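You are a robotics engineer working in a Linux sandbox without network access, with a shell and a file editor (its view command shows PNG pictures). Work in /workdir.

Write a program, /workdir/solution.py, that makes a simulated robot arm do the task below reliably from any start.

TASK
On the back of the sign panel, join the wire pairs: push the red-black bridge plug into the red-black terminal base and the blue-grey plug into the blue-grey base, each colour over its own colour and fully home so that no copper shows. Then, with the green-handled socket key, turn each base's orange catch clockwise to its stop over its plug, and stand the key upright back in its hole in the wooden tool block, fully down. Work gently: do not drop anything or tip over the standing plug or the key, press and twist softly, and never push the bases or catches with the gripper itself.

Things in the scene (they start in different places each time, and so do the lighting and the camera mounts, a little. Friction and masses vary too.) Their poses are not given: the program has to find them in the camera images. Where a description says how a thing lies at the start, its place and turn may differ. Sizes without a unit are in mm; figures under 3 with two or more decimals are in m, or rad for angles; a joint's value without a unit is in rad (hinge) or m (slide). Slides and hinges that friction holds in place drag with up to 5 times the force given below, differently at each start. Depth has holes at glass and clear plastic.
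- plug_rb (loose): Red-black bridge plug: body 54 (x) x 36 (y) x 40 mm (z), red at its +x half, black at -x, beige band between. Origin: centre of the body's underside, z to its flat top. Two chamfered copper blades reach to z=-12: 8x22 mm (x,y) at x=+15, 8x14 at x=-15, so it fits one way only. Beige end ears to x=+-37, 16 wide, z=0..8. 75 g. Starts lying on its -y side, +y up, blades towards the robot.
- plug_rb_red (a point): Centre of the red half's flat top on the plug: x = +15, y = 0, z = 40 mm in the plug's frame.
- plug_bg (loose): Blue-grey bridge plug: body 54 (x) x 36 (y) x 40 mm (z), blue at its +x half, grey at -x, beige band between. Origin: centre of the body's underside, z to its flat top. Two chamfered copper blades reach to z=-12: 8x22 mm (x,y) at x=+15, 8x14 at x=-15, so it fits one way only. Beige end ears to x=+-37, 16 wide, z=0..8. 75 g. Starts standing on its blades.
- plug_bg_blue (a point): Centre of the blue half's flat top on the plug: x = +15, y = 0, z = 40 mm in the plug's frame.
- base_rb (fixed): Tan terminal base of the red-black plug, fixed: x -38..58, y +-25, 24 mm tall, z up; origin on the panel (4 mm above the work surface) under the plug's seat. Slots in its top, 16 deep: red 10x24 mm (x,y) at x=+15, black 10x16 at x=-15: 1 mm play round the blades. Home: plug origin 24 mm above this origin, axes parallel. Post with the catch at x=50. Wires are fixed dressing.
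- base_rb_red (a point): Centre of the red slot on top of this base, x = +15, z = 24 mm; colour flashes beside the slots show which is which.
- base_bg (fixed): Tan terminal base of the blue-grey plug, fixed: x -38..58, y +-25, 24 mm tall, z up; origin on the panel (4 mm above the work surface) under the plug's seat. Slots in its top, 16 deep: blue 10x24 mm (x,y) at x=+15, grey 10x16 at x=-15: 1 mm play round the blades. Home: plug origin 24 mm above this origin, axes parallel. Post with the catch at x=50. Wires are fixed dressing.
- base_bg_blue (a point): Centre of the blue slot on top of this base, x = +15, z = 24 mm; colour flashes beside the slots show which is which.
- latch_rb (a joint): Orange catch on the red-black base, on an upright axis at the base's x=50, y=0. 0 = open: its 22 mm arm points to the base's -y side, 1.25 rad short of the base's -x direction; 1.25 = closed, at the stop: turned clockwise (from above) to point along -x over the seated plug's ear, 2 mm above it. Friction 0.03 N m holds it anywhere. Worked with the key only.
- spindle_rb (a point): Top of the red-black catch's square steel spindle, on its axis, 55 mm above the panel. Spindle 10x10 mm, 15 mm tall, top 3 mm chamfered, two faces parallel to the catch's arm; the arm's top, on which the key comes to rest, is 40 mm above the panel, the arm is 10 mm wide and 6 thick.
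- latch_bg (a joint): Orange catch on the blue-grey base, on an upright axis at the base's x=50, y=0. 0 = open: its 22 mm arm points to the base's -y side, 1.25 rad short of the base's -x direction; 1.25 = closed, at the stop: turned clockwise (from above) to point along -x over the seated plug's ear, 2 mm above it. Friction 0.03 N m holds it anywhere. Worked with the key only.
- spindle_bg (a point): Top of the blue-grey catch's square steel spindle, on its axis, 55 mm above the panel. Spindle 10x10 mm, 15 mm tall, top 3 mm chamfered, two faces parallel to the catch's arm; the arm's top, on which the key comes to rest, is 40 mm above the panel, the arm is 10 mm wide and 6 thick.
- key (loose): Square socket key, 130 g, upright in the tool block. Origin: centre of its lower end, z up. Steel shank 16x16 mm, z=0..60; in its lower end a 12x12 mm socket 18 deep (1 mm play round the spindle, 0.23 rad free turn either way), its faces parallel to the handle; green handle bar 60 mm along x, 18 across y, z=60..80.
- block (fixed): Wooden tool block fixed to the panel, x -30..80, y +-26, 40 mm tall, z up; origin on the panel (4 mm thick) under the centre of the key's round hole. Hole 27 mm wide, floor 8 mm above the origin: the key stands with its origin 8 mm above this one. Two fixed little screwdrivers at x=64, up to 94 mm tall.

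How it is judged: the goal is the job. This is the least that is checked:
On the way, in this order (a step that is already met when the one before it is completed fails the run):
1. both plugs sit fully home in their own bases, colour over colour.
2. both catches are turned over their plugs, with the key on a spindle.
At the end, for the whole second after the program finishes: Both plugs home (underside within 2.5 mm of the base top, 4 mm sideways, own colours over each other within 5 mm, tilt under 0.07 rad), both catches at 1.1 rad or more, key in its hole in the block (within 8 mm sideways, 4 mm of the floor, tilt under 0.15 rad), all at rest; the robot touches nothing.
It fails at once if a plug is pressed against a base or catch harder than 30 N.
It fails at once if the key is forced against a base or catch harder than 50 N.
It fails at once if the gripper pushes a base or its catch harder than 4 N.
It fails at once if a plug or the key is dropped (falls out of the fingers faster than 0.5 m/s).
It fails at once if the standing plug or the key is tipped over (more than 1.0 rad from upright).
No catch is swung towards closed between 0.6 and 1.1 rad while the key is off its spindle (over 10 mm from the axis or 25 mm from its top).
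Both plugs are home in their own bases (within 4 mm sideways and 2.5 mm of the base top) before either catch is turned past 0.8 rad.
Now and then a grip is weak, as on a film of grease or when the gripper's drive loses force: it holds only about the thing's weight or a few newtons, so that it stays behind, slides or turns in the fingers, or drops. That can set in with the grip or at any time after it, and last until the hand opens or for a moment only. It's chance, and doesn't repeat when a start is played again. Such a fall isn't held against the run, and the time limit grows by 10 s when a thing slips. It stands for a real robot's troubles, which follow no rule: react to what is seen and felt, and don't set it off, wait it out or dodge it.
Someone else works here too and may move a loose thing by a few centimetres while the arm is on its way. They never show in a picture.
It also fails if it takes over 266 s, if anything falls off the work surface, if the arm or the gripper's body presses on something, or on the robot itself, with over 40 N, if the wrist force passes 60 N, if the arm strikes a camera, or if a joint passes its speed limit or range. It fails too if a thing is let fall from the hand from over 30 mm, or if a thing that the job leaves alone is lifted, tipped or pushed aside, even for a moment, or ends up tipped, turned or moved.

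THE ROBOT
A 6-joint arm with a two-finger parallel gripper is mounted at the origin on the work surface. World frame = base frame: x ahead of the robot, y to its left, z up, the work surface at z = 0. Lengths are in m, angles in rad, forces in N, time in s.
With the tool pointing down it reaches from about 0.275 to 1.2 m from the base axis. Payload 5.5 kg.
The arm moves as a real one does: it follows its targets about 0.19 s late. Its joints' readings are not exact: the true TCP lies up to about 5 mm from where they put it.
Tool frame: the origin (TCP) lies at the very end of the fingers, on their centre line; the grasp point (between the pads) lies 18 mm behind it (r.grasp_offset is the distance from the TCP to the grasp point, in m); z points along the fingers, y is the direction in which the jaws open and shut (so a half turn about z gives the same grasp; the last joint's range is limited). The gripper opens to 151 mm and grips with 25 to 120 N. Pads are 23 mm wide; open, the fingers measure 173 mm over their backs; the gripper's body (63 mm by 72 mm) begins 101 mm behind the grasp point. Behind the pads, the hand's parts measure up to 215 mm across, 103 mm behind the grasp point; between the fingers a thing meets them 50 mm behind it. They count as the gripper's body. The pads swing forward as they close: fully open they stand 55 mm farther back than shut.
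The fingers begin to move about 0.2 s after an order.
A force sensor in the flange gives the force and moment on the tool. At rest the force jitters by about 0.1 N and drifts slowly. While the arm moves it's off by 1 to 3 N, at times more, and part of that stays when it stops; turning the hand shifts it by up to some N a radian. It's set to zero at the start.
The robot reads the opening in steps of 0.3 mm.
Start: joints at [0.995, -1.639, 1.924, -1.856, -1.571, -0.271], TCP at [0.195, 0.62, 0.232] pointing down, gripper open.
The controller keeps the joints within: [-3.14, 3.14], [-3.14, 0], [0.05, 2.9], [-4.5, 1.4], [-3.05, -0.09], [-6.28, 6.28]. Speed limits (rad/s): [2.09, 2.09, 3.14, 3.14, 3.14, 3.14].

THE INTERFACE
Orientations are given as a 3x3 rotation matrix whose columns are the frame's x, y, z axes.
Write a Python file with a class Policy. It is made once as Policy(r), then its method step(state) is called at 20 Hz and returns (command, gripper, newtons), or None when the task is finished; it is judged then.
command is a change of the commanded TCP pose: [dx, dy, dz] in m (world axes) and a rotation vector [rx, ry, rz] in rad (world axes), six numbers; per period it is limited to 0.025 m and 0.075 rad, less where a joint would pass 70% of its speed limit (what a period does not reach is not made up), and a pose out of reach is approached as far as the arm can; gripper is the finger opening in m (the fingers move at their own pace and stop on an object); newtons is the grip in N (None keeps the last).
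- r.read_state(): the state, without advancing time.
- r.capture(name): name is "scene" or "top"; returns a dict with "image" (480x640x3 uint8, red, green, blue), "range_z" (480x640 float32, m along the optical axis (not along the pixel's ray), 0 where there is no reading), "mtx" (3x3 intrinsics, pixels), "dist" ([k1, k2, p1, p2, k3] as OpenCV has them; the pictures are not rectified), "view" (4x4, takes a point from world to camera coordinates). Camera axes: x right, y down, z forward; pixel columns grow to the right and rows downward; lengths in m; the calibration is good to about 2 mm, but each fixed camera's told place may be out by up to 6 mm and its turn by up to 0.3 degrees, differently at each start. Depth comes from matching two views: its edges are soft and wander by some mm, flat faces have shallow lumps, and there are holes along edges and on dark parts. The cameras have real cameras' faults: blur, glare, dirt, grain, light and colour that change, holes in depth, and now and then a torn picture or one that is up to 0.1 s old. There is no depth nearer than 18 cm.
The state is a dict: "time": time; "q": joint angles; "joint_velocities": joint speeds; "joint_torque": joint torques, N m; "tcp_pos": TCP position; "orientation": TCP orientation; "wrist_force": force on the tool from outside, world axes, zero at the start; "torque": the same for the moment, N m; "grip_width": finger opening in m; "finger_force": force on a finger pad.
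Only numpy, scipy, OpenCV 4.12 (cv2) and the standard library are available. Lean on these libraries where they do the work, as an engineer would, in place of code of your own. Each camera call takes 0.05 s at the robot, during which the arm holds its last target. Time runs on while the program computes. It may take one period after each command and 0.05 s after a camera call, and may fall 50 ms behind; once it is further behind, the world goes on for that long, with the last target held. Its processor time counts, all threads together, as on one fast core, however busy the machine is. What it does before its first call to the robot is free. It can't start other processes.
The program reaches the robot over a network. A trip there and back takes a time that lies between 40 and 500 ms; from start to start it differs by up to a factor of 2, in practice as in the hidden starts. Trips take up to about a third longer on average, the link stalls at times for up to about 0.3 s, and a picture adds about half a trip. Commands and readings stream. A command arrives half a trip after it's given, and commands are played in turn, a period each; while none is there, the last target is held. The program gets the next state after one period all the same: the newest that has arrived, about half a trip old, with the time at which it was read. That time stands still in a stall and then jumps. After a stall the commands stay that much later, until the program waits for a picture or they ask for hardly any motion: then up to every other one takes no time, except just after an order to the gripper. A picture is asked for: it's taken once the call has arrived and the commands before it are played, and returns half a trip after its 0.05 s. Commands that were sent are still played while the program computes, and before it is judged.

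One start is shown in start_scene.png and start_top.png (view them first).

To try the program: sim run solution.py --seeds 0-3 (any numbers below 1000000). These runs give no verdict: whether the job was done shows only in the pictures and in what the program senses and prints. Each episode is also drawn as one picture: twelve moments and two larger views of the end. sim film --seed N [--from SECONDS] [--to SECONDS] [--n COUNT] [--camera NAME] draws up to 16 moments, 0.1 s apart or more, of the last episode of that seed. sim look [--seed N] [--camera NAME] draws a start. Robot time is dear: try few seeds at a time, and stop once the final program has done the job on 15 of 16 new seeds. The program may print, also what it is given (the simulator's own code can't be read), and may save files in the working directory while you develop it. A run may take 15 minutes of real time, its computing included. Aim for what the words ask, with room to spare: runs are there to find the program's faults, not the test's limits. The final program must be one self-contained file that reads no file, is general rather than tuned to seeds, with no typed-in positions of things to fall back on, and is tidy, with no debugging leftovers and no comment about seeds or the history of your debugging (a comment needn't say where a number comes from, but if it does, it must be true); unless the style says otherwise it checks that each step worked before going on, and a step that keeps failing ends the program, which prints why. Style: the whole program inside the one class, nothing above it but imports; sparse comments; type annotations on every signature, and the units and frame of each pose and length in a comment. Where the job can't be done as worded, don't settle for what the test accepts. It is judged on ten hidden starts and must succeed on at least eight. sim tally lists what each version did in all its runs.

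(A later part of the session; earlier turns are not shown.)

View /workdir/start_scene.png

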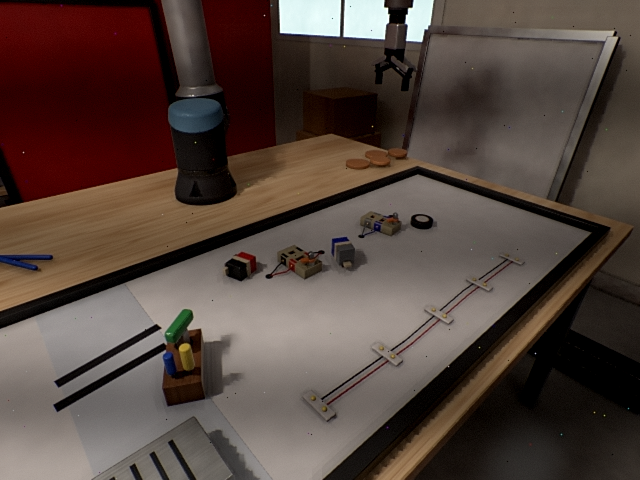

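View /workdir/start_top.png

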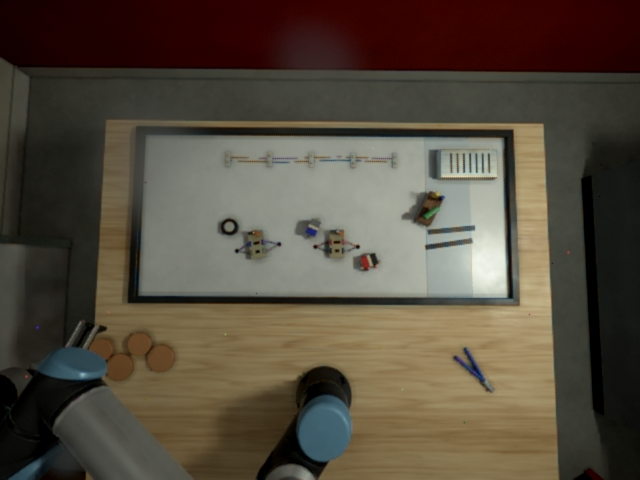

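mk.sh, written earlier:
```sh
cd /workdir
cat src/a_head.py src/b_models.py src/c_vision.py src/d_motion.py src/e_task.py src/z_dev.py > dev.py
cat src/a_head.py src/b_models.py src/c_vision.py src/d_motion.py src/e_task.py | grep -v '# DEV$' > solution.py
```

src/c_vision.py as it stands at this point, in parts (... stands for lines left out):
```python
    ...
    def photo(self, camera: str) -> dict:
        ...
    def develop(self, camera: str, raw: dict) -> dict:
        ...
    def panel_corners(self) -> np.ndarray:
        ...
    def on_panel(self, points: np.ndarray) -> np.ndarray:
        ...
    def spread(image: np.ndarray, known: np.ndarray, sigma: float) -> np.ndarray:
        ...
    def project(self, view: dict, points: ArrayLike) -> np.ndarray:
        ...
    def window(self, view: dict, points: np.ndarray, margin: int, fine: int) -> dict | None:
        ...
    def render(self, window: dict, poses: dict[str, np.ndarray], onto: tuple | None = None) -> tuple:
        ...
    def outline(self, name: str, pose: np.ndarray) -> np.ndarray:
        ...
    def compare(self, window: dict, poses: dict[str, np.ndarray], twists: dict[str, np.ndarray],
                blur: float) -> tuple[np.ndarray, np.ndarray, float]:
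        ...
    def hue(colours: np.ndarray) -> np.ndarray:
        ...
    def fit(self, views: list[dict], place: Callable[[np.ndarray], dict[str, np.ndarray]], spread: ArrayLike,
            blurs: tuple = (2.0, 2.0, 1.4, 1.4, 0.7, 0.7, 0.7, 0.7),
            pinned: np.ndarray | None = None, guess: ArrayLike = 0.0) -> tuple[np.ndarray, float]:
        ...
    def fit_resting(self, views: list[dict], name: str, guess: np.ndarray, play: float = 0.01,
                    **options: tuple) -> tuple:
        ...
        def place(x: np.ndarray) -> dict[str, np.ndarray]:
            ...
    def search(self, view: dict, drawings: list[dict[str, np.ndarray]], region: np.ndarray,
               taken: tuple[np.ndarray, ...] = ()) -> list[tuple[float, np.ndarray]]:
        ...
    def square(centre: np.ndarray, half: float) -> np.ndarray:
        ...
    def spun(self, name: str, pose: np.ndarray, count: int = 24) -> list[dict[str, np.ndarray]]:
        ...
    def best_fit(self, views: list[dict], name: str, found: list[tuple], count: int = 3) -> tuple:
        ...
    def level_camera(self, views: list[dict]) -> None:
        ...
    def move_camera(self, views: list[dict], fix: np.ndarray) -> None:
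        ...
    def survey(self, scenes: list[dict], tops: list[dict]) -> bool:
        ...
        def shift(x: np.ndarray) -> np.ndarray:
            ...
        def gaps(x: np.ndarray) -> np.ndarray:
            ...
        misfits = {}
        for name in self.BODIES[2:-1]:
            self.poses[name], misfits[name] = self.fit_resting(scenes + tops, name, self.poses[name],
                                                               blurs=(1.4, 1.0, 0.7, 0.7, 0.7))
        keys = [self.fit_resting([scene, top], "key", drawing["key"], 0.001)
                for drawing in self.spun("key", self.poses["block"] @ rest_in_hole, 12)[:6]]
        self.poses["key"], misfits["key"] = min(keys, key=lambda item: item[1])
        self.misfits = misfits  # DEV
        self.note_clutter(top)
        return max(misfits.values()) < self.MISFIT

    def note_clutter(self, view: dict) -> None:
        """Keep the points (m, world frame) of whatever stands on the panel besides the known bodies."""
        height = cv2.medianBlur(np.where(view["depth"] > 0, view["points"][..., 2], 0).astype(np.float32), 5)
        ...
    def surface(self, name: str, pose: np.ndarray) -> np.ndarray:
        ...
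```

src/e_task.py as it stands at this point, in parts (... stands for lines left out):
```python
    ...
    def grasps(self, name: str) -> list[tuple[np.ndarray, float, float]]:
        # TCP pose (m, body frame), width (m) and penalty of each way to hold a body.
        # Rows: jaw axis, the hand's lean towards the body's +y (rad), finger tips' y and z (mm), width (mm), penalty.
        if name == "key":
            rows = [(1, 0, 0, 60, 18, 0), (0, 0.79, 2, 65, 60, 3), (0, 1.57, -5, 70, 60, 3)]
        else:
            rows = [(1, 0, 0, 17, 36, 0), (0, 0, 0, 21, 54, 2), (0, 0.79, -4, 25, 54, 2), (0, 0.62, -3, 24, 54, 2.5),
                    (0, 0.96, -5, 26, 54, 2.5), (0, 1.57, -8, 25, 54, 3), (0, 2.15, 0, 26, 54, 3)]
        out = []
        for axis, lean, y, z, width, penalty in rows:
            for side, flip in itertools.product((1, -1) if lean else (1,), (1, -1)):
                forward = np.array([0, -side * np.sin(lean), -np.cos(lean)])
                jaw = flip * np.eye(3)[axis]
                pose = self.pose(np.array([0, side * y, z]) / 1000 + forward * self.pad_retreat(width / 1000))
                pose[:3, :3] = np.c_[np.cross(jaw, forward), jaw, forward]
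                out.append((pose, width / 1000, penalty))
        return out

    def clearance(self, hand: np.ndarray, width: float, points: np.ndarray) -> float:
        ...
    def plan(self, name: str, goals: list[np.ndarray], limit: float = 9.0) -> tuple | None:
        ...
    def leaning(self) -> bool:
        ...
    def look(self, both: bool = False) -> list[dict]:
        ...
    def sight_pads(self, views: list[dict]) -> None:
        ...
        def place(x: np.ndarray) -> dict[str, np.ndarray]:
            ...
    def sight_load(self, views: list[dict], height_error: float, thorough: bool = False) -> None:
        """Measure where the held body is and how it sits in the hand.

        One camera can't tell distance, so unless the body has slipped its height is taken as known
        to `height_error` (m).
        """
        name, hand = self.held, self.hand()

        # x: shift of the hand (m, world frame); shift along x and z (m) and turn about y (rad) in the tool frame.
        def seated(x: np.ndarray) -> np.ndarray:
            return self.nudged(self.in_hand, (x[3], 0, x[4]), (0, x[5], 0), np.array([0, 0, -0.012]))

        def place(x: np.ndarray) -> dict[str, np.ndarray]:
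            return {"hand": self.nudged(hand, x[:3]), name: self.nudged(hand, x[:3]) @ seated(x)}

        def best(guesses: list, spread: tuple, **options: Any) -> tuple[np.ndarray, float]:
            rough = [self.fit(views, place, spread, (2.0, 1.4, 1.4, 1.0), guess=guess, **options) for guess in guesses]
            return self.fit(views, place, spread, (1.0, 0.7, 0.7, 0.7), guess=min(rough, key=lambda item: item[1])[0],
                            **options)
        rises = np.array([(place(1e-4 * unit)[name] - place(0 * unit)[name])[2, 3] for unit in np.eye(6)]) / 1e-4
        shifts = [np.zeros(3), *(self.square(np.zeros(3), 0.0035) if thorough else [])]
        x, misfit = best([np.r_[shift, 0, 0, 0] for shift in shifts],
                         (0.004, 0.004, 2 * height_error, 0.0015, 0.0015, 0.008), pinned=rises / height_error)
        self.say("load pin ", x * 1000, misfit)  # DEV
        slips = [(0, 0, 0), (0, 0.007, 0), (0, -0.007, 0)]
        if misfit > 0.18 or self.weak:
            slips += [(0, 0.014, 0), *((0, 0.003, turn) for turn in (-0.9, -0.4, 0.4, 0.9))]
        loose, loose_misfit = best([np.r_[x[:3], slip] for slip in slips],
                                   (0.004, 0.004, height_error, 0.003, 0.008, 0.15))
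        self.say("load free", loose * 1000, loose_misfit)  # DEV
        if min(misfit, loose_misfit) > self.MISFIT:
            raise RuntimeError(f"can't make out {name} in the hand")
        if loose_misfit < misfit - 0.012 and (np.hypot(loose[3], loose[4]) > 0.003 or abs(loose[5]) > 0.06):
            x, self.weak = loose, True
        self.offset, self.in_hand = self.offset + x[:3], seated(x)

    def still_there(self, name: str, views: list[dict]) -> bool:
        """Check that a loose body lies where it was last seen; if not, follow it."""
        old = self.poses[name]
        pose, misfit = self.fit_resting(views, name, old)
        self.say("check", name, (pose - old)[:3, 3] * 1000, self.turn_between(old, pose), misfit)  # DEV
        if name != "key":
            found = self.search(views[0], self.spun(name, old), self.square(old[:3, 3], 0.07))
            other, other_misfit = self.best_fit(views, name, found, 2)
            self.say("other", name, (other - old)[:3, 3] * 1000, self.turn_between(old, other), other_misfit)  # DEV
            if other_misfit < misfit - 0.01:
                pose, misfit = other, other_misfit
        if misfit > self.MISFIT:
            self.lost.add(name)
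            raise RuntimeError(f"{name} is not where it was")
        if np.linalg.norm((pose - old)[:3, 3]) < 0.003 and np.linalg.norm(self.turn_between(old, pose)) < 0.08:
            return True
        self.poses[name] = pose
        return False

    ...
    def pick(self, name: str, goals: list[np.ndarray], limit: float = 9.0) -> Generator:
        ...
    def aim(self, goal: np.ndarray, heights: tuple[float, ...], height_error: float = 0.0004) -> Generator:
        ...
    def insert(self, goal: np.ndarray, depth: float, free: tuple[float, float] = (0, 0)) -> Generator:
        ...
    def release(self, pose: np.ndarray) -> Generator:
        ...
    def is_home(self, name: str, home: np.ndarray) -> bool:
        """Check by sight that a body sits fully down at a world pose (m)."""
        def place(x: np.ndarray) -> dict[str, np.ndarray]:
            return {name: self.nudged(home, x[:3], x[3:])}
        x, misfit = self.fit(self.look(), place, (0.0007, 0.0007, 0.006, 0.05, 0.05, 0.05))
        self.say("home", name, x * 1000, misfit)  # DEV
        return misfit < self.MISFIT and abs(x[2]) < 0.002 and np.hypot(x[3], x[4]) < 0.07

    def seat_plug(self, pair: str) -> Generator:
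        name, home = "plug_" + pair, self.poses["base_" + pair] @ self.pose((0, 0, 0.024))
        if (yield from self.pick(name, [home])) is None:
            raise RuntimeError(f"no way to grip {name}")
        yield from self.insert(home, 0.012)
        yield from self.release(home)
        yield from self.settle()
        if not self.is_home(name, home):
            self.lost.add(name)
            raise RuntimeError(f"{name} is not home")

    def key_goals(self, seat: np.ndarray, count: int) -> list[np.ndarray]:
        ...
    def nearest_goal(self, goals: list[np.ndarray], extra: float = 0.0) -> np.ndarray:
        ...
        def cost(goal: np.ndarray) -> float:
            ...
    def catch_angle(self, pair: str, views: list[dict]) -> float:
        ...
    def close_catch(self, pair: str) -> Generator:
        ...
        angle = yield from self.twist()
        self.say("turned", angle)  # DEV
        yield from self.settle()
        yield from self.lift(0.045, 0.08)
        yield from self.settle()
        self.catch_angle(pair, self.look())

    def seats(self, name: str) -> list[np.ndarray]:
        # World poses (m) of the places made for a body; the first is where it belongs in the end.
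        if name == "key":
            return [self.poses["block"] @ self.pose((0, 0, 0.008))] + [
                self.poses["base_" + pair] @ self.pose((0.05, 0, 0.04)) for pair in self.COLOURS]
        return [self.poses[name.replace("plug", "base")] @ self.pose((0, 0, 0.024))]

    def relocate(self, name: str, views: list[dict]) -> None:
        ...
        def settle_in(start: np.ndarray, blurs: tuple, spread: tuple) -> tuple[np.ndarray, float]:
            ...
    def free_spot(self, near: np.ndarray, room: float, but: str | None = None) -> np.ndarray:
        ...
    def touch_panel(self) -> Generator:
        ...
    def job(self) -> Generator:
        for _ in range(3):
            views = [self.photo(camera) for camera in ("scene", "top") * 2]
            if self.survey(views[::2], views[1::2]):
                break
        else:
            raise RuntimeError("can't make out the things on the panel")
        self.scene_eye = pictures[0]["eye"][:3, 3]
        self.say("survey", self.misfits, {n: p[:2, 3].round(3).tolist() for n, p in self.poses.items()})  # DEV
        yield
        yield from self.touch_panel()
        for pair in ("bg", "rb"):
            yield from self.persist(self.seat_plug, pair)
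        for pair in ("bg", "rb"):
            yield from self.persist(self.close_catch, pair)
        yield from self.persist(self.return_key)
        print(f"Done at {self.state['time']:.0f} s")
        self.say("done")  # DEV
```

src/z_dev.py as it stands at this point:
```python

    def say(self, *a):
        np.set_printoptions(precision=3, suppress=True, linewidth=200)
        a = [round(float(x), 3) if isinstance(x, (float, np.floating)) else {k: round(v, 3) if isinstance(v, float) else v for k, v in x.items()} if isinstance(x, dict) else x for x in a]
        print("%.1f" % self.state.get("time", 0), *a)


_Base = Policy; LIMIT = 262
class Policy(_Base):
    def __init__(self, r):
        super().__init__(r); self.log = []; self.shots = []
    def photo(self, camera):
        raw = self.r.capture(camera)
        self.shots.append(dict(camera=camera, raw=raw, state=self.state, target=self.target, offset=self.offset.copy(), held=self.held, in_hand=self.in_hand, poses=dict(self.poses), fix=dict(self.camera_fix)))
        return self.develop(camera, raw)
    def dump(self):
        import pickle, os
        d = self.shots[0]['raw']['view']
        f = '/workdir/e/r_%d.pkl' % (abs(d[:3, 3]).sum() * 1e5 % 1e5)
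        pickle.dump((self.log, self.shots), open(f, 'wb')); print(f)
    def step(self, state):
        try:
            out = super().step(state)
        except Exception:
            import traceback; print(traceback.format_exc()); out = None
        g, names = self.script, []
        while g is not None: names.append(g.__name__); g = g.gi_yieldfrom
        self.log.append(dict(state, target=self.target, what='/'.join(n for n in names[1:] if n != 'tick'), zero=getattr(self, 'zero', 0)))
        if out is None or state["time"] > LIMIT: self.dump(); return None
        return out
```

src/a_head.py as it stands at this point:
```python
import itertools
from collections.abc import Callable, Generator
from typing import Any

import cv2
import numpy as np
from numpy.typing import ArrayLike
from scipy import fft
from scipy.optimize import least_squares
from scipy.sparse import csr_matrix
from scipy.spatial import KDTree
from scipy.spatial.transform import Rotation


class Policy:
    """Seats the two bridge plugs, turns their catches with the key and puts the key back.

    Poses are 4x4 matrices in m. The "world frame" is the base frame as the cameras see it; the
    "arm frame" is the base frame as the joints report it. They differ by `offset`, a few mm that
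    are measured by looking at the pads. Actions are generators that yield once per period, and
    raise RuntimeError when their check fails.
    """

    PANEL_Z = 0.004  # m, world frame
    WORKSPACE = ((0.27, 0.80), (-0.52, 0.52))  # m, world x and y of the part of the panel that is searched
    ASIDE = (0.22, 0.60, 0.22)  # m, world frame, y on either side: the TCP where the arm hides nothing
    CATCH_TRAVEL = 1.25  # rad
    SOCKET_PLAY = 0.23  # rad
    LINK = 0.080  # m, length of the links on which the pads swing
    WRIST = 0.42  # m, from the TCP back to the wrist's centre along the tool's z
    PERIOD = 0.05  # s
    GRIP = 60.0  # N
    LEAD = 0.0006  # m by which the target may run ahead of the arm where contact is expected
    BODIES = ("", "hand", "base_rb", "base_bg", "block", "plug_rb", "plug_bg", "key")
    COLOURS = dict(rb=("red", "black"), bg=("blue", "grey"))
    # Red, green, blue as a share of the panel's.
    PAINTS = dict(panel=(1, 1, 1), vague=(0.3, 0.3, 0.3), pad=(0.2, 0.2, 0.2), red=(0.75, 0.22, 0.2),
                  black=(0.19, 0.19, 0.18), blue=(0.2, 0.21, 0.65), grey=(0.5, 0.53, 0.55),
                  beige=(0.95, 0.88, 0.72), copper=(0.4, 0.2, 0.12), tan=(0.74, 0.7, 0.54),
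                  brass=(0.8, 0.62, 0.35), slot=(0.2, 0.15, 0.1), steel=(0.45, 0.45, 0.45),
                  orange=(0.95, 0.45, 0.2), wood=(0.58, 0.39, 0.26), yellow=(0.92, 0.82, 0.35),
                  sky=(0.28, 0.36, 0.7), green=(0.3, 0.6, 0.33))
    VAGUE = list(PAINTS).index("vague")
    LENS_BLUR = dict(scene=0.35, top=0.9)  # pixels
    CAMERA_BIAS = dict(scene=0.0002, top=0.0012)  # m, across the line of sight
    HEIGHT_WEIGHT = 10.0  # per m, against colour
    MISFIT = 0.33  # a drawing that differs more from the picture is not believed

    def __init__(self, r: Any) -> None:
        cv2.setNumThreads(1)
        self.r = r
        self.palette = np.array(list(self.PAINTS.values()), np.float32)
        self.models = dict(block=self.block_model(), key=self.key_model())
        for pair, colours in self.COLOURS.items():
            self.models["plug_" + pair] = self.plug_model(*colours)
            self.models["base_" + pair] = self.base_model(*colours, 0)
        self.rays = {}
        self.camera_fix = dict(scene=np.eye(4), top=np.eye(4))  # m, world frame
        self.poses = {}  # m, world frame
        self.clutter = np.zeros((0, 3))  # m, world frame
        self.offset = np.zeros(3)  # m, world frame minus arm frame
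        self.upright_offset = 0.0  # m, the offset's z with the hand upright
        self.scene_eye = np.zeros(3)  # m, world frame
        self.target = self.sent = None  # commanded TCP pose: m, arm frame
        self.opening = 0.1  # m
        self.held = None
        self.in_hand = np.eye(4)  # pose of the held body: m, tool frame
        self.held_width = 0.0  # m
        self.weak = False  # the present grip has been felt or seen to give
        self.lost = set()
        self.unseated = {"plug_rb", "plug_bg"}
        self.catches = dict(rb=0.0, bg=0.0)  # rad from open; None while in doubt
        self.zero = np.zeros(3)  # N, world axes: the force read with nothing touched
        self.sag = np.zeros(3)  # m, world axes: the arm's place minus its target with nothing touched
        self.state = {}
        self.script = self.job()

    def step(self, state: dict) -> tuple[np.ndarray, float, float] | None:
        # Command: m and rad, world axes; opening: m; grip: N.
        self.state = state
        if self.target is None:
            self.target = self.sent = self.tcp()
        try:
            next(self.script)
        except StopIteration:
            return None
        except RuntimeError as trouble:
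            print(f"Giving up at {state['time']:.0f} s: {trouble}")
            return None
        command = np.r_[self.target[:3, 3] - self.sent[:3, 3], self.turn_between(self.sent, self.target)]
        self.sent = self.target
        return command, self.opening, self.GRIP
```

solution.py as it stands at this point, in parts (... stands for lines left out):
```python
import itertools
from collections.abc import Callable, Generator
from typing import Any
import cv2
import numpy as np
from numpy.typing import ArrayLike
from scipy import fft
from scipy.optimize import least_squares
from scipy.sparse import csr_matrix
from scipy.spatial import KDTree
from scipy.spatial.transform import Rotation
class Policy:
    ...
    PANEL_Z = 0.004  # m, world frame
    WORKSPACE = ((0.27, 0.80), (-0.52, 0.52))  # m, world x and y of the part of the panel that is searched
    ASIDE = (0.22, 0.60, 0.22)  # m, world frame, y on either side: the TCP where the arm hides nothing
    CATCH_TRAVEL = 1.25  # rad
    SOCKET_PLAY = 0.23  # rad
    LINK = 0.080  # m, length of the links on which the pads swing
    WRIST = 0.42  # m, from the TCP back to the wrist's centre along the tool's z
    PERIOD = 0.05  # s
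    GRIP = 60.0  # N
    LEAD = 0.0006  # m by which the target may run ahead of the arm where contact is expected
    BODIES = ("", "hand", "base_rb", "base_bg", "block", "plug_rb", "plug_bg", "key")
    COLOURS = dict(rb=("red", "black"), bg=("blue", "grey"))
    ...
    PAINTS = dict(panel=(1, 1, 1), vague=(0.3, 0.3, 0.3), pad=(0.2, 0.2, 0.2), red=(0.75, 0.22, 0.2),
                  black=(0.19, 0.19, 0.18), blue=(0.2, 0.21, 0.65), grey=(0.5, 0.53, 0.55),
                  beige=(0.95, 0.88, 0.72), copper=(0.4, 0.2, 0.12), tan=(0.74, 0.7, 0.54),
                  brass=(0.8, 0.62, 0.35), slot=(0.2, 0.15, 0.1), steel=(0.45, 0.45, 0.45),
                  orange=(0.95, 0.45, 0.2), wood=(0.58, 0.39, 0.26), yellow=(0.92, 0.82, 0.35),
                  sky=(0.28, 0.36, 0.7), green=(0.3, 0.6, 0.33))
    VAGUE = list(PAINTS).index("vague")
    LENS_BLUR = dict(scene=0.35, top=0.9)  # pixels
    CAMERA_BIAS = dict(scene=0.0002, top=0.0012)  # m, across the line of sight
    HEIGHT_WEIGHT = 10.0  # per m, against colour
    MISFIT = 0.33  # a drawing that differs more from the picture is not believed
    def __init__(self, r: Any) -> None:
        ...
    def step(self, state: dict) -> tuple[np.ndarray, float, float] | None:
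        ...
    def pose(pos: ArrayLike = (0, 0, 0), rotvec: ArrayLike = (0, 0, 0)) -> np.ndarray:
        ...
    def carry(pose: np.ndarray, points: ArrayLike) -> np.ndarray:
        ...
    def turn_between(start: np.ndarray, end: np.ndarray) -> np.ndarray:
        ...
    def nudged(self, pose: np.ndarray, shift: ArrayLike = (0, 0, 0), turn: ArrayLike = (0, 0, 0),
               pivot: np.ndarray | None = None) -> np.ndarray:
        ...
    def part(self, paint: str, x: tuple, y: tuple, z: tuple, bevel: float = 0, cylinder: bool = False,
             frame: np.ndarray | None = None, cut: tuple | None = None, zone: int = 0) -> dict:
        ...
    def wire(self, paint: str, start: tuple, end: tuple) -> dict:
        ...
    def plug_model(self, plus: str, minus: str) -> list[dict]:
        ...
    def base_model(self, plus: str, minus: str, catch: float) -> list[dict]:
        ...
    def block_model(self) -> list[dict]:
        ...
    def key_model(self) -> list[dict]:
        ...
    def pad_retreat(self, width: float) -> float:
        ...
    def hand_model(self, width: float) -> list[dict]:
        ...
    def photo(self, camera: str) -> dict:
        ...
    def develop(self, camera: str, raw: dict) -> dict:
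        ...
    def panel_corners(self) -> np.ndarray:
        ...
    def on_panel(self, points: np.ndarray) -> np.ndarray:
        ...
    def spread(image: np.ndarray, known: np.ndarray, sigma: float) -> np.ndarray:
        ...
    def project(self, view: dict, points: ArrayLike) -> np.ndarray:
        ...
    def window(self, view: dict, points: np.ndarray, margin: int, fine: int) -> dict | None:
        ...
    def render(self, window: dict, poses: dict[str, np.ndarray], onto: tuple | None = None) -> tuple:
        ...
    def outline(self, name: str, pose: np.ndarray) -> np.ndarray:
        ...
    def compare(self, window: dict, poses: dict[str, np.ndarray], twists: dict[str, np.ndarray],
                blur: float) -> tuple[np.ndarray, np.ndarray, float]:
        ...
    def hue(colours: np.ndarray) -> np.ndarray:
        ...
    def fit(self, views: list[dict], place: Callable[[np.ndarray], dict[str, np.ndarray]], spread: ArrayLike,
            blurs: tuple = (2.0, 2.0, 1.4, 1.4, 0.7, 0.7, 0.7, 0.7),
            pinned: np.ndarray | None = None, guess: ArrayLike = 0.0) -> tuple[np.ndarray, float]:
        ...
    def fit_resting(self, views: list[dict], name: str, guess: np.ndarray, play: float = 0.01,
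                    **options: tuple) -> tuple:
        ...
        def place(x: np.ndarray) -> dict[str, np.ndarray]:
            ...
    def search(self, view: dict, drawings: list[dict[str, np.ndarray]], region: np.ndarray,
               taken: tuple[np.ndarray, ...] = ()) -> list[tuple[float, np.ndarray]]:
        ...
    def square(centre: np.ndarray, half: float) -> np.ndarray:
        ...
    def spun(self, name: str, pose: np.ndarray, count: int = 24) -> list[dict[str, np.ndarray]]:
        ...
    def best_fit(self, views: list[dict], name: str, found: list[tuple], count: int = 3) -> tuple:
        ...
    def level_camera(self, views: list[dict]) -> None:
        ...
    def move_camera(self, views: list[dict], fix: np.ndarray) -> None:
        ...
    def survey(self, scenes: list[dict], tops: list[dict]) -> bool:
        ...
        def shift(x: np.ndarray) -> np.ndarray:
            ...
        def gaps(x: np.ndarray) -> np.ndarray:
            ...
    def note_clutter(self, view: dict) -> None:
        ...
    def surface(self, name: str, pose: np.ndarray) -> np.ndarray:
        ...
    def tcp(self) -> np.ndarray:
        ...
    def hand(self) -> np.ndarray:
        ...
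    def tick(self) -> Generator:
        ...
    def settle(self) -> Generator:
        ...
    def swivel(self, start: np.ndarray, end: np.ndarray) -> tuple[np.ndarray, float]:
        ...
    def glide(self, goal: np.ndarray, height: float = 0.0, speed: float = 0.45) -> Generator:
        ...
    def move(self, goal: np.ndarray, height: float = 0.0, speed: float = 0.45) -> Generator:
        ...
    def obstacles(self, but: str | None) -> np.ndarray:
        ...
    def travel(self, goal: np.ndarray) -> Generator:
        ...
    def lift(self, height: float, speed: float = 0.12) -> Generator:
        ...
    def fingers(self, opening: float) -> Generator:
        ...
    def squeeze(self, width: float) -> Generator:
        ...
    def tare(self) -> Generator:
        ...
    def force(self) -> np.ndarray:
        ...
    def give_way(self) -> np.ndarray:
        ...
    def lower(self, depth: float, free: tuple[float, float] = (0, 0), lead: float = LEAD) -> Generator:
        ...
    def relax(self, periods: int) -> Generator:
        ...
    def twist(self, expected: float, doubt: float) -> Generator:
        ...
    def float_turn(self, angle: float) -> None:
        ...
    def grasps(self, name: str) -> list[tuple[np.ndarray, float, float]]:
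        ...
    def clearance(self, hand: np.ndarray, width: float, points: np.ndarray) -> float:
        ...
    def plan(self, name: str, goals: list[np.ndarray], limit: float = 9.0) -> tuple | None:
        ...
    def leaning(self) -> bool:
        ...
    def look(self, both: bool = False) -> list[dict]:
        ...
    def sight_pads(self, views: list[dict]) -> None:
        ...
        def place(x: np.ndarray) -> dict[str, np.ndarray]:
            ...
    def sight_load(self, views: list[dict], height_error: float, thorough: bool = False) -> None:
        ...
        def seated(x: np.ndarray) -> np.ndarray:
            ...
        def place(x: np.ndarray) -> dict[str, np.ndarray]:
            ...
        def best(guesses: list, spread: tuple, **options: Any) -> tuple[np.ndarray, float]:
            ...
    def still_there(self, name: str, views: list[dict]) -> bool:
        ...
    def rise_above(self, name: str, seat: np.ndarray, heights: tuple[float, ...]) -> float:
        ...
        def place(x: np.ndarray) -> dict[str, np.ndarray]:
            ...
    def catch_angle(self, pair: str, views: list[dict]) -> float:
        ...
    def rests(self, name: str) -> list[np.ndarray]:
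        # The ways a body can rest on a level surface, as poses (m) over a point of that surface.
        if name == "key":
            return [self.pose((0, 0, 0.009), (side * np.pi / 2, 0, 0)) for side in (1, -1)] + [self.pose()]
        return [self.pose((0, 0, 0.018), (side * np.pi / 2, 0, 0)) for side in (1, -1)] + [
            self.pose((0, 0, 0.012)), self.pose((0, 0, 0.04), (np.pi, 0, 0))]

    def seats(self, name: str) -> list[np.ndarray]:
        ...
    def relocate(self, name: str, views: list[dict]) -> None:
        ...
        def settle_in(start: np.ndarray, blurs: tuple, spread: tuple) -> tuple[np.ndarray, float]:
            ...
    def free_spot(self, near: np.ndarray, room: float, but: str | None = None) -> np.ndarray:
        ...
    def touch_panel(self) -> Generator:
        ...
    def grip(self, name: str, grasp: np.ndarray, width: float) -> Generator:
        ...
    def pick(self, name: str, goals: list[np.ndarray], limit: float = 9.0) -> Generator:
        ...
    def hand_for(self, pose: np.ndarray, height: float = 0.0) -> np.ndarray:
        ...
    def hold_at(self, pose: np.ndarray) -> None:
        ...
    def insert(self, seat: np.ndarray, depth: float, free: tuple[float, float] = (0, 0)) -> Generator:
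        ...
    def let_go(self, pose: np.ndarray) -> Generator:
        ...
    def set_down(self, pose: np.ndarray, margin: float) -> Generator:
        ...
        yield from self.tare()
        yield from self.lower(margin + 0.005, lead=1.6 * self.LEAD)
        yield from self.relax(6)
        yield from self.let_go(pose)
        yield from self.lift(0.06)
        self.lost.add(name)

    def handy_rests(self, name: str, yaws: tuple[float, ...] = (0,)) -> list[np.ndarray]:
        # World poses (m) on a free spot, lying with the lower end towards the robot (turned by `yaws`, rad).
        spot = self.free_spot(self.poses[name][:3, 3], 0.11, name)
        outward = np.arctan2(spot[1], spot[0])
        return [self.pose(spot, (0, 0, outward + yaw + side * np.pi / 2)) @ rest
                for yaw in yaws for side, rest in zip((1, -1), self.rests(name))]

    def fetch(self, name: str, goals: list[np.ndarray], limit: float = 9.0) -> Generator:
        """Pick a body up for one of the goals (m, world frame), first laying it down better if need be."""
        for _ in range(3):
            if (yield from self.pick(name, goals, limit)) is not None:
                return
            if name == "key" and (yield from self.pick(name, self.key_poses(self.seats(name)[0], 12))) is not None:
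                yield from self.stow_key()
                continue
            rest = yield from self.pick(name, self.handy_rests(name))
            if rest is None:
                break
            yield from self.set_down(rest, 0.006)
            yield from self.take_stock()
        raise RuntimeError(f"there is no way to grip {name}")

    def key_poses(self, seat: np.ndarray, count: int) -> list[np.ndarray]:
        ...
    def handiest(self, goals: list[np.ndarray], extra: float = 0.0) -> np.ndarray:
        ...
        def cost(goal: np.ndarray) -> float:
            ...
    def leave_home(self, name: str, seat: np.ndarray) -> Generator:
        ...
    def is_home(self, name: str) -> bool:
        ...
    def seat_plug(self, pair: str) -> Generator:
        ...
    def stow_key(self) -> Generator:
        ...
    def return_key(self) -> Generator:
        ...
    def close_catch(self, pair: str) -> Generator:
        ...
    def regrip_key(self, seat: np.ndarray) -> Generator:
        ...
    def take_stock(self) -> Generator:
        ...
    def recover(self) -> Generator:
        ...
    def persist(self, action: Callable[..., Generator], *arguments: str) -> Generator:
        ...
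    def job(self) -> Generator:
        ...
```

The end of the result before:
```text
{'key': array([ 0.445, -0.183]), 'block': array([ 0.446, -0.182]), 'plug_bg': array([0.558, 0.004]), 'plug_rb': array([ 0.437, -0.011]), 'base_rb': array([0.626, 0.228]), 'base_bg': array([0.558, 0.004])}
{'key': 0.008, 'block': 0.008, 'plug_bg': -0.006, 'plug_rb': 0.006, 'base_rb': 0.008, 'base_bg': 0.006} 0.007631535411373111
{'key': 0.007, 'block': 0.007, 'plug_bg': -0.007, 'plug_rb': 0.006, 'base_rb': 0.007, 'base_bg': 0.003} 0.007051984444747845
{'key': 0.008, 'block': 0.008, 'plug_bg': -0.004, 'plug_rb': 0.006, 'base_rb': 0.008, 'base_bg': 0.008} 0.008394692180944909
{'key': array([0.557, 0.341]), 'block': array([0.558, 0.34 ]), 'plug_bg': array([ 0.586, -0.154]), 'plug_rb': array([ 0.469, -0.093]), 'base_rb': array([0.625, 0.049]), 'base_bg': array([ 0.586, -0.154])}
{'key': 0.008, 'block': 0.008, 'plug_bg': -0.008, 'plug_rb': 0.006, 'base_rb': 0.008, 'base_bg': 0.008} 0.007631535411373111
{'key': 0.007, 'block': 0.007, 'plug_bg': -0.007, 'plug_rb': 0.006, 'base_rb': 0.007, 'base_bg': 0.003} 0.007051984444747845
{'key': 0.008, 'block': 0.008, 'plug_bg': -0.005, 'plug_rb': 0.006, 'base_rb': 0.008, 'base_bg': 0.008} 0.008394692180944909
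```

```bash
cd /workdir; python3 - <<'E'
s=open('src/c_vision.py').read()
s=s.replace('''        self.misfits = misfits''','''        # The key stands in the hole, and glare and shadow mislead less about it than about the wood.
        self.poses["block"] = self.nudged(self.poses["block"], (0.7, 0.7, 0) * (self.poses["key"] - self.poses["block"])[:3, 3])
        self.misfits = misfits''')
open('src/c_vision.py','w').write(s)
s=open('src/e_task.py').read()
s=s.replace('''        for pair in ("bg", "rb"):
            yield from self.persist(self.seat_plug''','''        for pair in self.plug_order():
            yield from self.persist(self.seat_plug''')
s=s.replace('''    def seat_plug(''','''    def plug_order(self) -> tuple[str, str]:
        """The standing plug goes first, unless once home it would crowd the hand leaning to the other."""
        choice = self.plan("plug_rb", self.seats("plug_rb"))
        if choice is not None:
            self.models["hand"] = self.hand_model(choice[2])
            hand = KDTree(self.surface("hand", self.poses["plug_rb"] @ choice[0]))
            now, then = (hand.query(self.surface("plug_bg", pose))[0].min()
                         for pose in (self.poses["plug_bg"], self.seats("plug_bg")[0]))
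            if then < min(now, 0.03):
                return "rb", "bg"
        return "bg", "rb"

    def seat_plug(''')
s=s.replace('''        pose, misfit = self.fit_resting(views, name, old)
''','''        pose, misfit = self.fit_resting(views, name, old, 0.001 if name == "key" else 0.01)
''')
s=s.replace("if misfit > 0.18 or self.weak","if misfit > 0.22 or self.weak").replace("loose_misfit < misfit - 0.012","loose_misfit < misfit - 0.015")
open('src/e_task.py','w').write(s)
s=open('src/z_dev.py').read()
s=s.replace("        g, names = self.script, []","""        if out is not None and INJECT and self.held == INJECT[0][0]:
            self.ht = getattr(self, 'ht', 0) + 1
            if self.ht > INJECT[0][1]:
                out = (out[0], self.held_width + 0.006, out[2])
                if self.ht > INJECT[0][1] + 9: print('INJECTED drop', INJECT.pop(0), state['time']); self.ht = 0
        g, names = self.script, []""").replace("LIMIT = 262","LIMIT = 262; INJECT = []")
open('src/z_dev.py','w').write(s)
E
sed -i 's/MISFIT = 0.33/MISFIT = 0.31/' src/a_head.py; sh mk.sh; sed "s/INJECT = \[\]/INJECT = [('plug_bg',14),('plug_rb',25),('key',35)]/" dev.py > inj.py; sim run inj.py --seeds 7 | tee o.txt | cut -c1-220
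```

```text
seed 7: ran (79.02 s, 9.24 s of it while the program computed)
  peaks (forces smoothed over 0.04 s; joint_speed as a share of its limit): {'wrist_N': 22.35, 'joint_speed': 0.55}
  printed:
    0.0 survey {'base_rb': 0.166, 'base_bg': 0.171, 'block': 0.141, 'plug_rb': 0.109, 'plug_bg': 0.15, 'key': 0.187} {'key': [0.595, 0.235], 'block': [0.595, 0.235], 'plug_bg': [0.398, -0.193], 'plug_rb': [0.444, 0.173],
    14.1 touch -1.485 [-1.194  0.508  6.986]
    17.5 pads [-7.401  0.153] 0.155
    17.5 check plug_bg [-0.109  0.042  0.   ] [ 0.     0.    -0.001] 0.148
    17.5 other plug_bg [-0.109  0.042  0.   ] [ 0.     0.    -0.001] 0.148
    21.1 gripped 0.034 59.461 [-2.204  2.989 10.014]
    INJECTED drop ('plug_bg', 14) 22.2417
    23 s, seat plug bg: plug_bg slipped out of the fingers
    27.1 relocated plug_bg [-0.87  -0.001  0.494  0.426  0.494 -0.002  0.87  -0.168 -0.     1.     0.002  0.022] 0.127 0.124
    33.6 pads [ 1.867 -0.258] 0.162
    33.6 check plug_bg [0.069 0.114 0.   ] [-0.     0.    -0.006] 0.142
    33.6 other plug_bg [0.065 0.116 0.   ] [-0.     0.    -0.006] 0.142
    37.6 gripped 0.052 61.482 [-1.12   2.977  8.539]
    42.6 load pin  [ 1.458 -2.907  2.21  -0.524  2.437  8.039] 0.128
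    42.6 load free [ 1.181 -2.288  2.146 -0.75   2.491 56.075] 0.131
    45.1 load pin  [0.053 0.314 0.147 0.504 0.525 3.541] 0.163
    45.1 load free [ 0.098  0.409  0.172  0.545  0.336 37.438] 0.163
    57.6 lowered 0.415 True [-0.236  0.089] [-2.222  1.083  8.666] False
    59.6 rise plug_bg [  0.331  -0.056   0.589 -16.092   3.895  -5.703] 0.173
    63.8 pads [0.663 0.523] 0.081
    63.8 check plug_rb [0.167 0.257 0.   ] [-0.    -0.    -0.009] 0.156
    63.8 other plug_rb [ 0.167  0.257 -0.   ] [-0.     0.    -0.009] 0.156
    67.9 gripped 0.052 62.011 [ 0.489 -0.415  9.799]
    INJECTED drop ('plug_rb', 25) 69.6333
    70 s, seat plug rb: plug_rb slipped out of the fingers
    75.1 relocated plug_rb [-0.94   0.34   0.002  0.525  0.34   0.94  -0.001  0.148 -0.003 -0.001 -1.     0.044] 0.113 0.113
    75 s, seat plug rb: there is no way to grip plug_rb
    77 s, seat plug rb: there is no way to grip plug_rb
    77 s, seat plug rb: there is no way to grip plug_rb
    78 s, seat plug rb: there is no way to grip plug_rb
    Giving up at 78 s: the step 'seat plug rb' keeps failing
    /workdir/e/r_70785.pkl
seed 7 drawn, picture: /workdir/pics/film_52_7.png
1 run
```

```bash
cd /workdir; python3 - <<'E'
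s=open('src/e_task.py').read()
a=s.index('        # Rows: jaw axis');b=s.index('                jaw = flip')
s=s[:a]+'''        # Rows: the body's axis along which the jaws close, the hand's lean from the body's z towards the
        # remaining axis (rad), the finger tips' place on that axis and on z (mm), width (mm), penalty.
        if name == "key":
            rows = [(1, 0, 0, 60, 18, 0), (1, 0.6, -3, 62, 18, 2), (0, 0.79, 2.5, 65, 60, 3), (0, 1.57, -4, 70, 60, 3)]
        else:
            rows = [(1, 0, 0, 17, 36, 0), (0, 0, 0, 21, 54, 2), (0, 0.79, -4, 25, 54, 2), (0, 0.62, -3, 24, 54, 2.5),
                    (0, 0.96, -5, 26, 54, 2.5), (1, 0.93, -2, 22, 36, 3), (0, 1.57, -8, 25, 54, 3),
                    (0, 2.36, -4, 9, 74, 3)]
        out, axes = [], np.eye(3)
        for axis, lean, across, z, width, penalty in rows:
            for side, flip in itertools.product((1, -1) if lean else (1,), (1, -1)):
                forward = -side * np.sin(lean) * axes[1 - axis] - np.cos(lean) * axes[2]
                tips = (side * across * axes[1 - axis] + z * axes[2]) / 1000
'''+s[b:]
s=s.replace("jaw = flip * np.eye(3)[axis]","jaw = flip * axes[axis]").replace("np.array([0, side * y, z]) / 1000 + forward","tips + forward")
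a=s.index('        # The ways a body can rest');b=s.index('    def seats(')
s=s[:a]+'''        # The ways a body can rest on a level surface, as poses (m) over a point of that surface:
        # on either side, standing, propped on either end, upside down.
        end = (0.94, -0.34) if name == "key" else (0.95, 0.3)
        downs = np.array([(0, -1, 0), (0, 1, 0), (0, 0, -1), (end[0], 0, end[1]), (-end[0], 0, end[1]), (0, 0, 1)])
        turns = [self.pose(rotvec=Rotation.align_vectors([[0, 0, -1]], [down])[0].as_rotvec()) for down in downs]
        return [self.nudged(turn, (0, 0, -self.outline(name, turn)[:, 2].min())) for turn in turns]

'''+s[b:]
a=s.index('    def handy_rests(');b=s.index('    def fetch(')
s=s[:a]+'''    def handy_rests(self, name: str) -> list[np.ndarray]:
        # World poses (m) on a free spot: lying with the lower end more or less towards the robot, or a plug standing.
        spot = self.free_spot(self.poses[name][:3, 3], 0.11, name)
        outward, rests = np.arctan2(spot[1], spot[0]), self.rests(name)
        yaws = [(side * np.pi / 2 + yaw, rest) for side, rest in zip((1, -1), rests) for yaw in (0, 0.7, -0.7, 1.3, -1.3)]
        yaws += [(k * np.pi / 2, rests[2]) for k in range(4) if name != "key"]
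        return [self.pose(spot, (0, 0, outward + yaw)) @ rest for yaw, rest in yaws]

'''+s[b:]
open('src/e_task.py','w').write(s)
E
sh mk.sh; sed "s/INJECT = \[\]/INJECT = [('plug_rb',25),('key',35)]/" dev.py > inj.py; sed "s/INJECT = \[\]/INJECT = [('key',30)]/" dev.py > inj2.py; sim run inj.py --seeds 7 | grep -v -E "other|survey"| cut -c1-170;  sim run inj2.py --seeds 8-9 | grep -v -E "other|survey"| cut -c1-170
```

```text
seed 7: stopped at 144.76 s: the force at the wrist passed 60 N (144.76 s, 14.53 s of it while the program computed)
  peaks (forces smoothed over 0.04 s; joint_speed as a share of its limit): {'wrist_N': 60.2, 'joint_speed': 0.6}
  printed:
    15.0 touch -1.477 [-1.94   0.295  8.269]
    18.5 pads [-7.514  0.196] 0.159
    18.5 check plug_bg [-0.148  0.053  0.   ] [ 0.     0.    -0.001] 0.154
    22.1 gripped 0.034 59.468 [-2.08   2.576  9.968]
    27.0 load pin  [ 3.859 -4.776  0.582  2.702  0.847 -8.501] 0.156
    27.0 load free [  2.743  -3.326  -0.084   2.868   1.393 -16.309] 0.153
    29.0 load pin  [-0.295 -0.071  0.335  0.232  0.444  3.252] 0.159
    29.0 load free [-0.802  0.637  0.002  0.062  1.019 13.994] 0.156
    40.7 lowered -0.36 True [-0.234 -0.013] [-2.316 -0.05   9.11 ] False
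    42.8 rise plug_bg [  0.154   0.131   0.632 -15.537   2.583 -11.402] 0.163
    45.6 pads [0.768 2.337] 0.102
    45.6 check plug_rb [0.114 0.289 0.   ] [-0.    -0.    -0.008] 0.149
    49.6 gripped 0.052 62.013 [ 0.805 -0.11  10.089]
    INJECTED drop ('plug_rb', 25) 51.2667
    52 s, seat plug rb: plug_rb slipped out of the fingers
    56.7 relocated plug_rb [-0.88   0.474  0.002  0.522  0.474  0.88  -0.003  0.154 -0.003 -0.001 -1.     0.044] 0.115 0.114
    62.9 pads [-1.812 -1.366] 0.109
    62.9 check plug_rb [-0.022  0.143  0.   ] [-0.     0.    -0.003] 0.122
    67.9 gripped 0.073 19.98 [ 0.502 -0.325  0.074]
    69.7 gripped 0.072 63.799 [-3.109 -1.387  9.757]
    85.0 relocated plug_rb [-0.866  0.001  0.499  0.492 -0.499  0.002 -0.866  0.132 -0.002 -1.    -0.001  0.022] 0.112 0.11
    91.1 pads [-0.003  1.171] 0.116
    91.1 check plug_rb [-0.092  0.156  0.   ] [ 0.     0.    -0.001] 0.117
    96.0 gripped 0.054 1.6 [0.18  0.274 0.158]
    97.9 gripped 0.052 61.313 [-2.12  -2.403 11.244]
    103.0 load pin  [-0.268  0.621 -1.109 -1.018  0.066  5.291] 0.157
    103.0 load free [-0.596  0.854 -0.688 -2.041  0.284 36.051] 0.158
    105.2 load pin  [-0.29  -0.086  0.415 -0.3    0.482  3.445] 0.157
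    105.2 load free [-0.973  0.304  0.106 -0.639  0.797 20.314] 0.163
    117.4 lowered -0.556 True [-0.401 -0.133] [-1.5   -0.223  9.238] False
    119.4 rise plug_rb [-0.424 -0.774  0.407  2.996 -3.013  0.49 ] 0.155
    123.5 pads [ 1.296 -0.469] 0.107
    123.5 check key [-0.17   0.449  0.   ] [0.    0.    0.009] 0.133
    127.0 gripped 0.015 60.006 [-2.207  0.367  7.927]
    INJECTED drop ('key', 35) 129.15
    130 s, close catch bg: key slipped out of the fingers
    134.0 relocated key [ 0.015  1.    -0.006  0.32  -0.32  -0.001 -0.948  0.498 -0.947  0.016  0.319  0.006] 0.317 0.287
    141.2 pads [ 1.771 -0.41 ] 0.1
    141.2 check key [-0.074  0.47   0.   ] [-0.     0.    -0.007] 0.256
seed 7 drawn, picture: /workdir/pics/film_53_7.png
1 run
seed 8: stopped at 201.10 s: the program stopped with an error, or used up its computing time (201.1 s, 14.69 s of it while the program computed)
  peaks (forces smoothed over 0.04 s; joint_speed as a share of its limit): {'wrist_N': 16.09, 'joint_speed': 0.56}; upsets: ['plug_rb was moved 16 mm at 44.7 s']
  printed:
    Traceback (most recent call last):
      File "/workdir/inj2.py", line 1371, in step
        if out is None or state["time"] > LIMIT: self.dump(); return None
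                                                 ~~~~~~~~~^^
      File "/workdir/inj2.py", line 1357, in dump
        pickle.dump((self.log, self.shots), open(f, 'wb')); print(f)
        ~~~~~~~~~~~^^^^^^^^^^^^^^^^^^^^^^^^^^^^^^^^^^^^^^^
    OSError: [Errno 27] File too large
    14.9 touch -1.814 [-3.461  0.815  9.871]
    18.0 pads [-2.537 -1.079] 0.151
    18.0 check plug_bg [-0.491  0.198  0.   ] [0.    0.    0.001] 0.146
    21.7 gripped 0.034 59.619 [-2.272  1.143  8.81 ]
    26.6 load pin  [ 2.121 -2.021  0.829  3.219  1.092 -5.168] 0.168
    26.6 load free [  0.394  -0.986  -0.024   3.17    2.116 -15.074] 0.165
    28.5 load pin  [-0.442  0.08   0.477  0.589  0.594 -5.299] 0.179
    28.5 load free [ -1.429   0.756   0.006   0.274   1.319 -21.039] 0.178
    40.8 lowered -0.184 True [-0.226  0.154] [-2.036  1.645  9.663] False
    42.9 rise plug_bg [ 0.057  0.12   0.268 -1.668 13.833 -7.905] 0.136
    45.9 pads [ 1.984 -0.916] 0.111
    45.9 check plug_rb [6.551 8.502 0.   ] [ 0.   -0.   -0.16] 0.312
    48.3 pads [ 1.767 -0.357] 0.145
    48.3 check plug_rb [-0.125  0.571  0.   ] [-0.     0.    -0.004] 0.154
    52.6 gripped 0.052 61.855 [ 0.196 -1.161  8.557]
    56.6 load pin  [-0.374  0.401  2.339 -0.531  0.14   8.545] 0.134
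    56.6 load free [-0.159  0.097  2.514 -0.916 -0.092 47.396] 0.135
    59.1 load pin  [ 0.244 -1.112 -0.16  -0.841 -1.161  1.872] 0.155
    59.1 load free [ 0.775 -2.625 -0.076 -1.606 -2.29  14.929] 0.154
    71.7 lowered -0.079 True [-0.22   0.043] [-2.896  0.75   9.764] False
    73.8 rise plug_rb [  0.118  -0.103   0.097 -34.661 -12.229  13.53 ] 0.172
    78.7 pads [-5.84   4.469] 0.126
    78.7 check key [-0.162 -0.145  0.   ] [ 0.     0.    -0.001] 0.207
    82.4 gripped 0.014 59.961 [-2.09   2.857  9.835]
    INJECTED drop ('key', 30) 84.3417
    85 s, close catch bg: key slipped out of the fingers
    89.1 relocated key [ 0.297 -0.48   0.825  0.616  0.161  0.877  0.453 -0.312 -0.941 -0.001  0.338  0.012] 0.17 0.176
    97.2 pads [ 1.255 -1.217] 0.112
    97.2 check key [-0.161 -0.142  0.   ] [-0.  0. -0.] 0.164
    101.6 gripped 0.015 60.014 [0.227 1.688 3.946]
    106.3 load pin  [ 0.573  2.503 -1.712 -1.07   1.401 15.407] 0.178
    106.3 load free [-0.348  1.979 -0.961 -3.134  5.02  25.891] 0.18
    108.8 load pin  [ 0.774  0.413 -0.537 -0.32  -0.729  5.304] 0.184
    108.8 load free [-0.172 -0.03  -0.123 -1.321  0.419 30.013] 0.182
    119.9 lowered 0.686 True [-0.246  0.072] [-2.661  0.528 11.034] False
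    122.0 rise key [ -0.175   0.104   2.069  20.942  17.403 -16.342] 0.206
    125.0 pads [-2.535 -1.54 ] 0.14
    125.0 check key [-2.038 -1.041  0.   ] [ 0.     0.    -0.018] 0.235
    128.6 gripped 0.014 60.008 [-1.385  2.327  8.673]
    131.9 load pin  [ 2.001 -3.21   0.303 -2.77   0.446  2.713] 0.142
    131.9 load free [ 1.049 -2.563 -0.046 -2.988  0.937  5.653] 0.138
    133.9 load pin  [ 0.203  0.    -0.222 -0.244 -0.256  0.414] 0.18
    133.9 load free [ 0.574 -0.196 -0.027 -0.411 -0.522  2.98 ] 0.18
    144.6 lowered -0.104 True [-0.095  0.067] [-1.641  1.514  8.822] False
    153.2 twist 1.542 True -0.021 0.011
    155.9 catch [0.213 0.212 0.21  0.207 0.205 0.204 0.201 0.197 0.193 0.191 0.189]
    158.6 load pin  [ 2.293 -2.006  0.176  0.369  0.312  2.331] 0.124
    158.6 load free [ 1.705 -1.047 -0.072  0.358  0.86   2.979] 0.123
    160.4 load pin  [ 0.18  -0.129 -0.244 -0.049 -0.277  4.857] 0.131
    160.4 load free [ 0.531 -0.751 -0.059 -0.109 -0.382  8.266] 0.132
    170.9 lowered 0.246 True [-0.139 -0.024] [-2.227 -0.186  9.314] False
    179.8 twist 1.551 True 0.188 0.221
    182.4 catch [0.182 0.18  0.178 0.178 0.179 0.178 0.175 0.173 0.17  0.169 0.169]
    186.6 load pin  [-2.087  5.042  0.11   0.08   0.111 -4.594] 0.15
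    186.6 load free [-1.789  4.995  0.032  0.114 -0.183 -5.471] 0.149
    188.5 load pin  [ 0.962  0.023 -0.112 -0.055 -0.115  0.081] 0.173
    188.5 load free [ 1.118 -0.029 -0.029 -0.106 -0.107  0.286] 0.174
    198.5 lowered 0.272 True [-0.158  0.162] [-1.531  1.903 10.401] False
    200.6 rise key [-0.051 -0.132  3.84   7.08  55.162  4.198] 0.169
    Done at 201 s
seed 9: stopped at 195.77 s: the program stopped with an error, or used up its computing time (195.77 s, 17.12 s of it while the program computed)
  peaks (forces smoothed over 0.04 s; joint_speed as a share of its limit): {'wrist_N': 16.65, 'joint_speed': 0.59}; upsets: ['plug_rb was moved 22 mm at 7.0 s']
  printed:
    Traceback (most recent call last):
      File "/workdir/inj2.py", line 1371, in step
        if out is None or state["time"] > LIMIT: self.dump(); return None
                                                 ~~~~~~~~~^^
      File "/workdir/inj2.py", line 1357, in dump
        pickle.dump((self.log, self.shots), open(f, 'wb')); print(f)
        ~~~~~~~~~~~^^^^^^^^^^^^^^^^^^^^^^^^^^^^^^^^^^^^^^^
    OSError: [Errno 27] File too large
    13.1 touch -1.776 [-2.158  0.152  8.033]
    15.7 pads [-2.815 -0.499] 0.147
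    15.7 check plug_bg [-0.024  0.006  0.   ] [0.    0.    0.002] 0.166
    15.7 check plug_rb [-12.316  -1.913   0.   ] [-0.     0.     0.216] 0.43
    17.1 pads [-0.631  0.752] 0.129
    17.1 check plug_bg [-0.027  0.021  0.   ] [0.    0.    0.003] 0.163
    17.1 check plug_rb [0.007 0.008 0.   ] [-0.     0.     0.001] 0.119
    20.6 gripped 0.034 59.546 [-3.635  0.355  9.231]
    23.1 load pin  [ 2.012 -0.717  0.41  -1.038  0.57  -0.182] 0.114
    23.1 load free [ 1.178  0.58  -0.018 -1.244  0.993  1.989] 0.111
    24.7 load pin  [-0.06   0.218  0.419 -0.093  0.539  1.527] 0.134
    24.7 load free [-0.78   1.235  0.013 -0.223  1.03   8.517] 0.131
    34.7 lowered -0.055 True [-0.423  0.198] [-1.55   0.695  8.065] False
    36.7 rise plug_bg [  0.041   0.06    0.832 -17.56   -0.806  -2.044] 0.15
    39.6 pads [-3.013  1.427] 0.14
    39.6 check plug_rb [ 0.422 -0.02   0.   ] [ 0.     0.    -0.003] 0.139
    43.5 gripped 0.052 61.878 [ 0.277 -0.836  9.228]
    47.4 load pin  [ 0.051 -0.027  2.053 -1.491  2.186  5.209] 0.135
    47.4 load free [-0.358  0.43   2.055 -1.742  2.654 14.864] 0.137
    49.6 load pin  [ 0.146 -0.246 -0.061 -0.135 -0.192  3.676] 0.148
    49.6 load free [ 0.208 -0.298 -0.016 -0.292 -0.263 11.76 ] 0.148
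    60.0 lowered 0.081 True [-0.259  0.257] [-0.894  0.277  6.637] False
    61.9 rise plug_rb [  0.331   0.39   -0.372  -9.803 -16.39  -14.635] 0.15
    65.5 pads [-3.293  0.058] 0.212
    65.5 check key [-0.179 -0.227  0.   ] [ 0.     0.    -0.033] 0.246
    68.9 gripped 0.014 59.959 [-1.502  2.916  9.63 ]
    INJECTED drop ('key', 30) 70.8833
    71 s, close catch bg: key slipped out of the fingers
    75.6 relocated key [ 0.934 -0.001 -0.358  0.507  0.358 -0.001  0.934 -0.271 -0.002 -1.     0.     0.013] 0.21 0.213
    82.9 pads [-1.57   2.588] 0.208
    82.9 check key [-0.356 -0.092  0.   ] [0.    0.    0.001] 0.21
    86.6 gripped 0.057 62.042 [-1.241  2.194  8.393]
    91.5 load pin  [ 4.475 -2.044 -0.193  3.216  3.391 63.764] 0.152
    91.5 load free [ 4.545 -2.149 -0.141  2.82   3.35  78.848] 0.15
    94.5 load pin  [-0.266 -0.157 -0.104 -0.239 -0.083 16.643] 0.154
    94.5 load free [-0.217 -0.167 -0.034 -0.499 -0.117 23.66 ] 0.154
    104.1 lowered 0.212 True [-0.205 -0.008] [-2.134 -0.155 10.564] False
    106.0 rise key [ -0.356  -0.146   7.242  11.482  68.889 -12.171] 0.242
    106 s, close catch bg: key is not fully down
    109.7 relocated key [ 0.973  0.231  0.001  0.507 -0.231  0.973  0.    -0.396 -0.001 -0.     1.     0.012] 0.198 0.209
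    115.7 pads [-2.393 -0.198] 0.143
    115.7 check key [0.674 0.035 0.   ] [-0.     0.    -0.003] 0.21
    119.2 gripped 0.014 60.018 [-1.292  1.053  7.914]
    123.2 load pin  [ 4.92  -0.246 -0.107 -2.745 -0.034 -2.238] 0.13
    123.2 load free [ 4.878  0.04  -0.095 -3.054  0.248 -4.146] 0.128
    124.7 load pin  [ 0.778 -0.706 -0.19  -0.114 -0.179  1.618] 0.139
    124.7 load free [ 0.838 -0.801 -0.065 -0.188  0.008  3.628] 0.138
    132.1 lowered -11.983 True [-0.307  0.584] [-1.408  1.559  7.796] False
    132.9 load pin  [ 2.901 -4.323  0.344  0.062  0.523  0.649] 0.143
    132.9 load free [-0.064  0.056 -0.019  0.012  2.995  0.757] 0.129
    142.5 lowered -2.668 True [ 0.334 -0.805] [-0.709 -1.431  8.3  ] False
    152.4 twist 1.592 True 0.154 0.193
    155.0 catch [0.184 0.185 0.187 0.185 0.184 0.184 0.185 0.184 0.183 0.181 0.178]
    157.4 load pin  [-5.171  4.093  0.062  0.475 -0.048  8.675] 0.132
    157.4 load free [-4.889  3.962  0.095  0.474 -0.331 11.96 ] 0.132
    159.2 load pin  [-0.396  0.283 -0.198 -0.179 -0.238  2.17 ] 0.124
    159.2 load free [-0.031  0.049 -0.02  -0.17  -0.361  3.128] 0.125
    167.5 lowered -0.046 True [-0.237  0.087] [-2.246  0.984  9.498] False
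    177.5 twist 1.603 True 0.039 0.086
    180.1 catch [0.18  0.179 0.178 0.179 0.179 0.178 0.176 0.175 0.174 0.173 0.173]
    183.2 load pin  [ 0.659  0.922 -0.079  0.021 -0.086  1.865] 0.123
    183.2 load free [ 0.963  0.891 -0.022 -0.007 -0.224  2.701] 0.123
    184.9 load pin  [-2.082 -0.034  0.381  0.001  0.472 -7.508] 0.146
    184.9 load free [ -2.666  -0.027   0.034   0.089   0.588 -11.613] 0.147
    193.5 lowered 0.175 True [-0.216  0.183] [-2.164  1.786 10.004] False
    195.5 rise key [-0.064 -0.14   4.461 18.329 88.395  6.157] 0.172
    Done at 195 s
seed 8 drawn, picture: /workdir/pics/film_55_8.png
seed 9 drawn, picture: /workdir/pics/film_55_9.png
2 run
```

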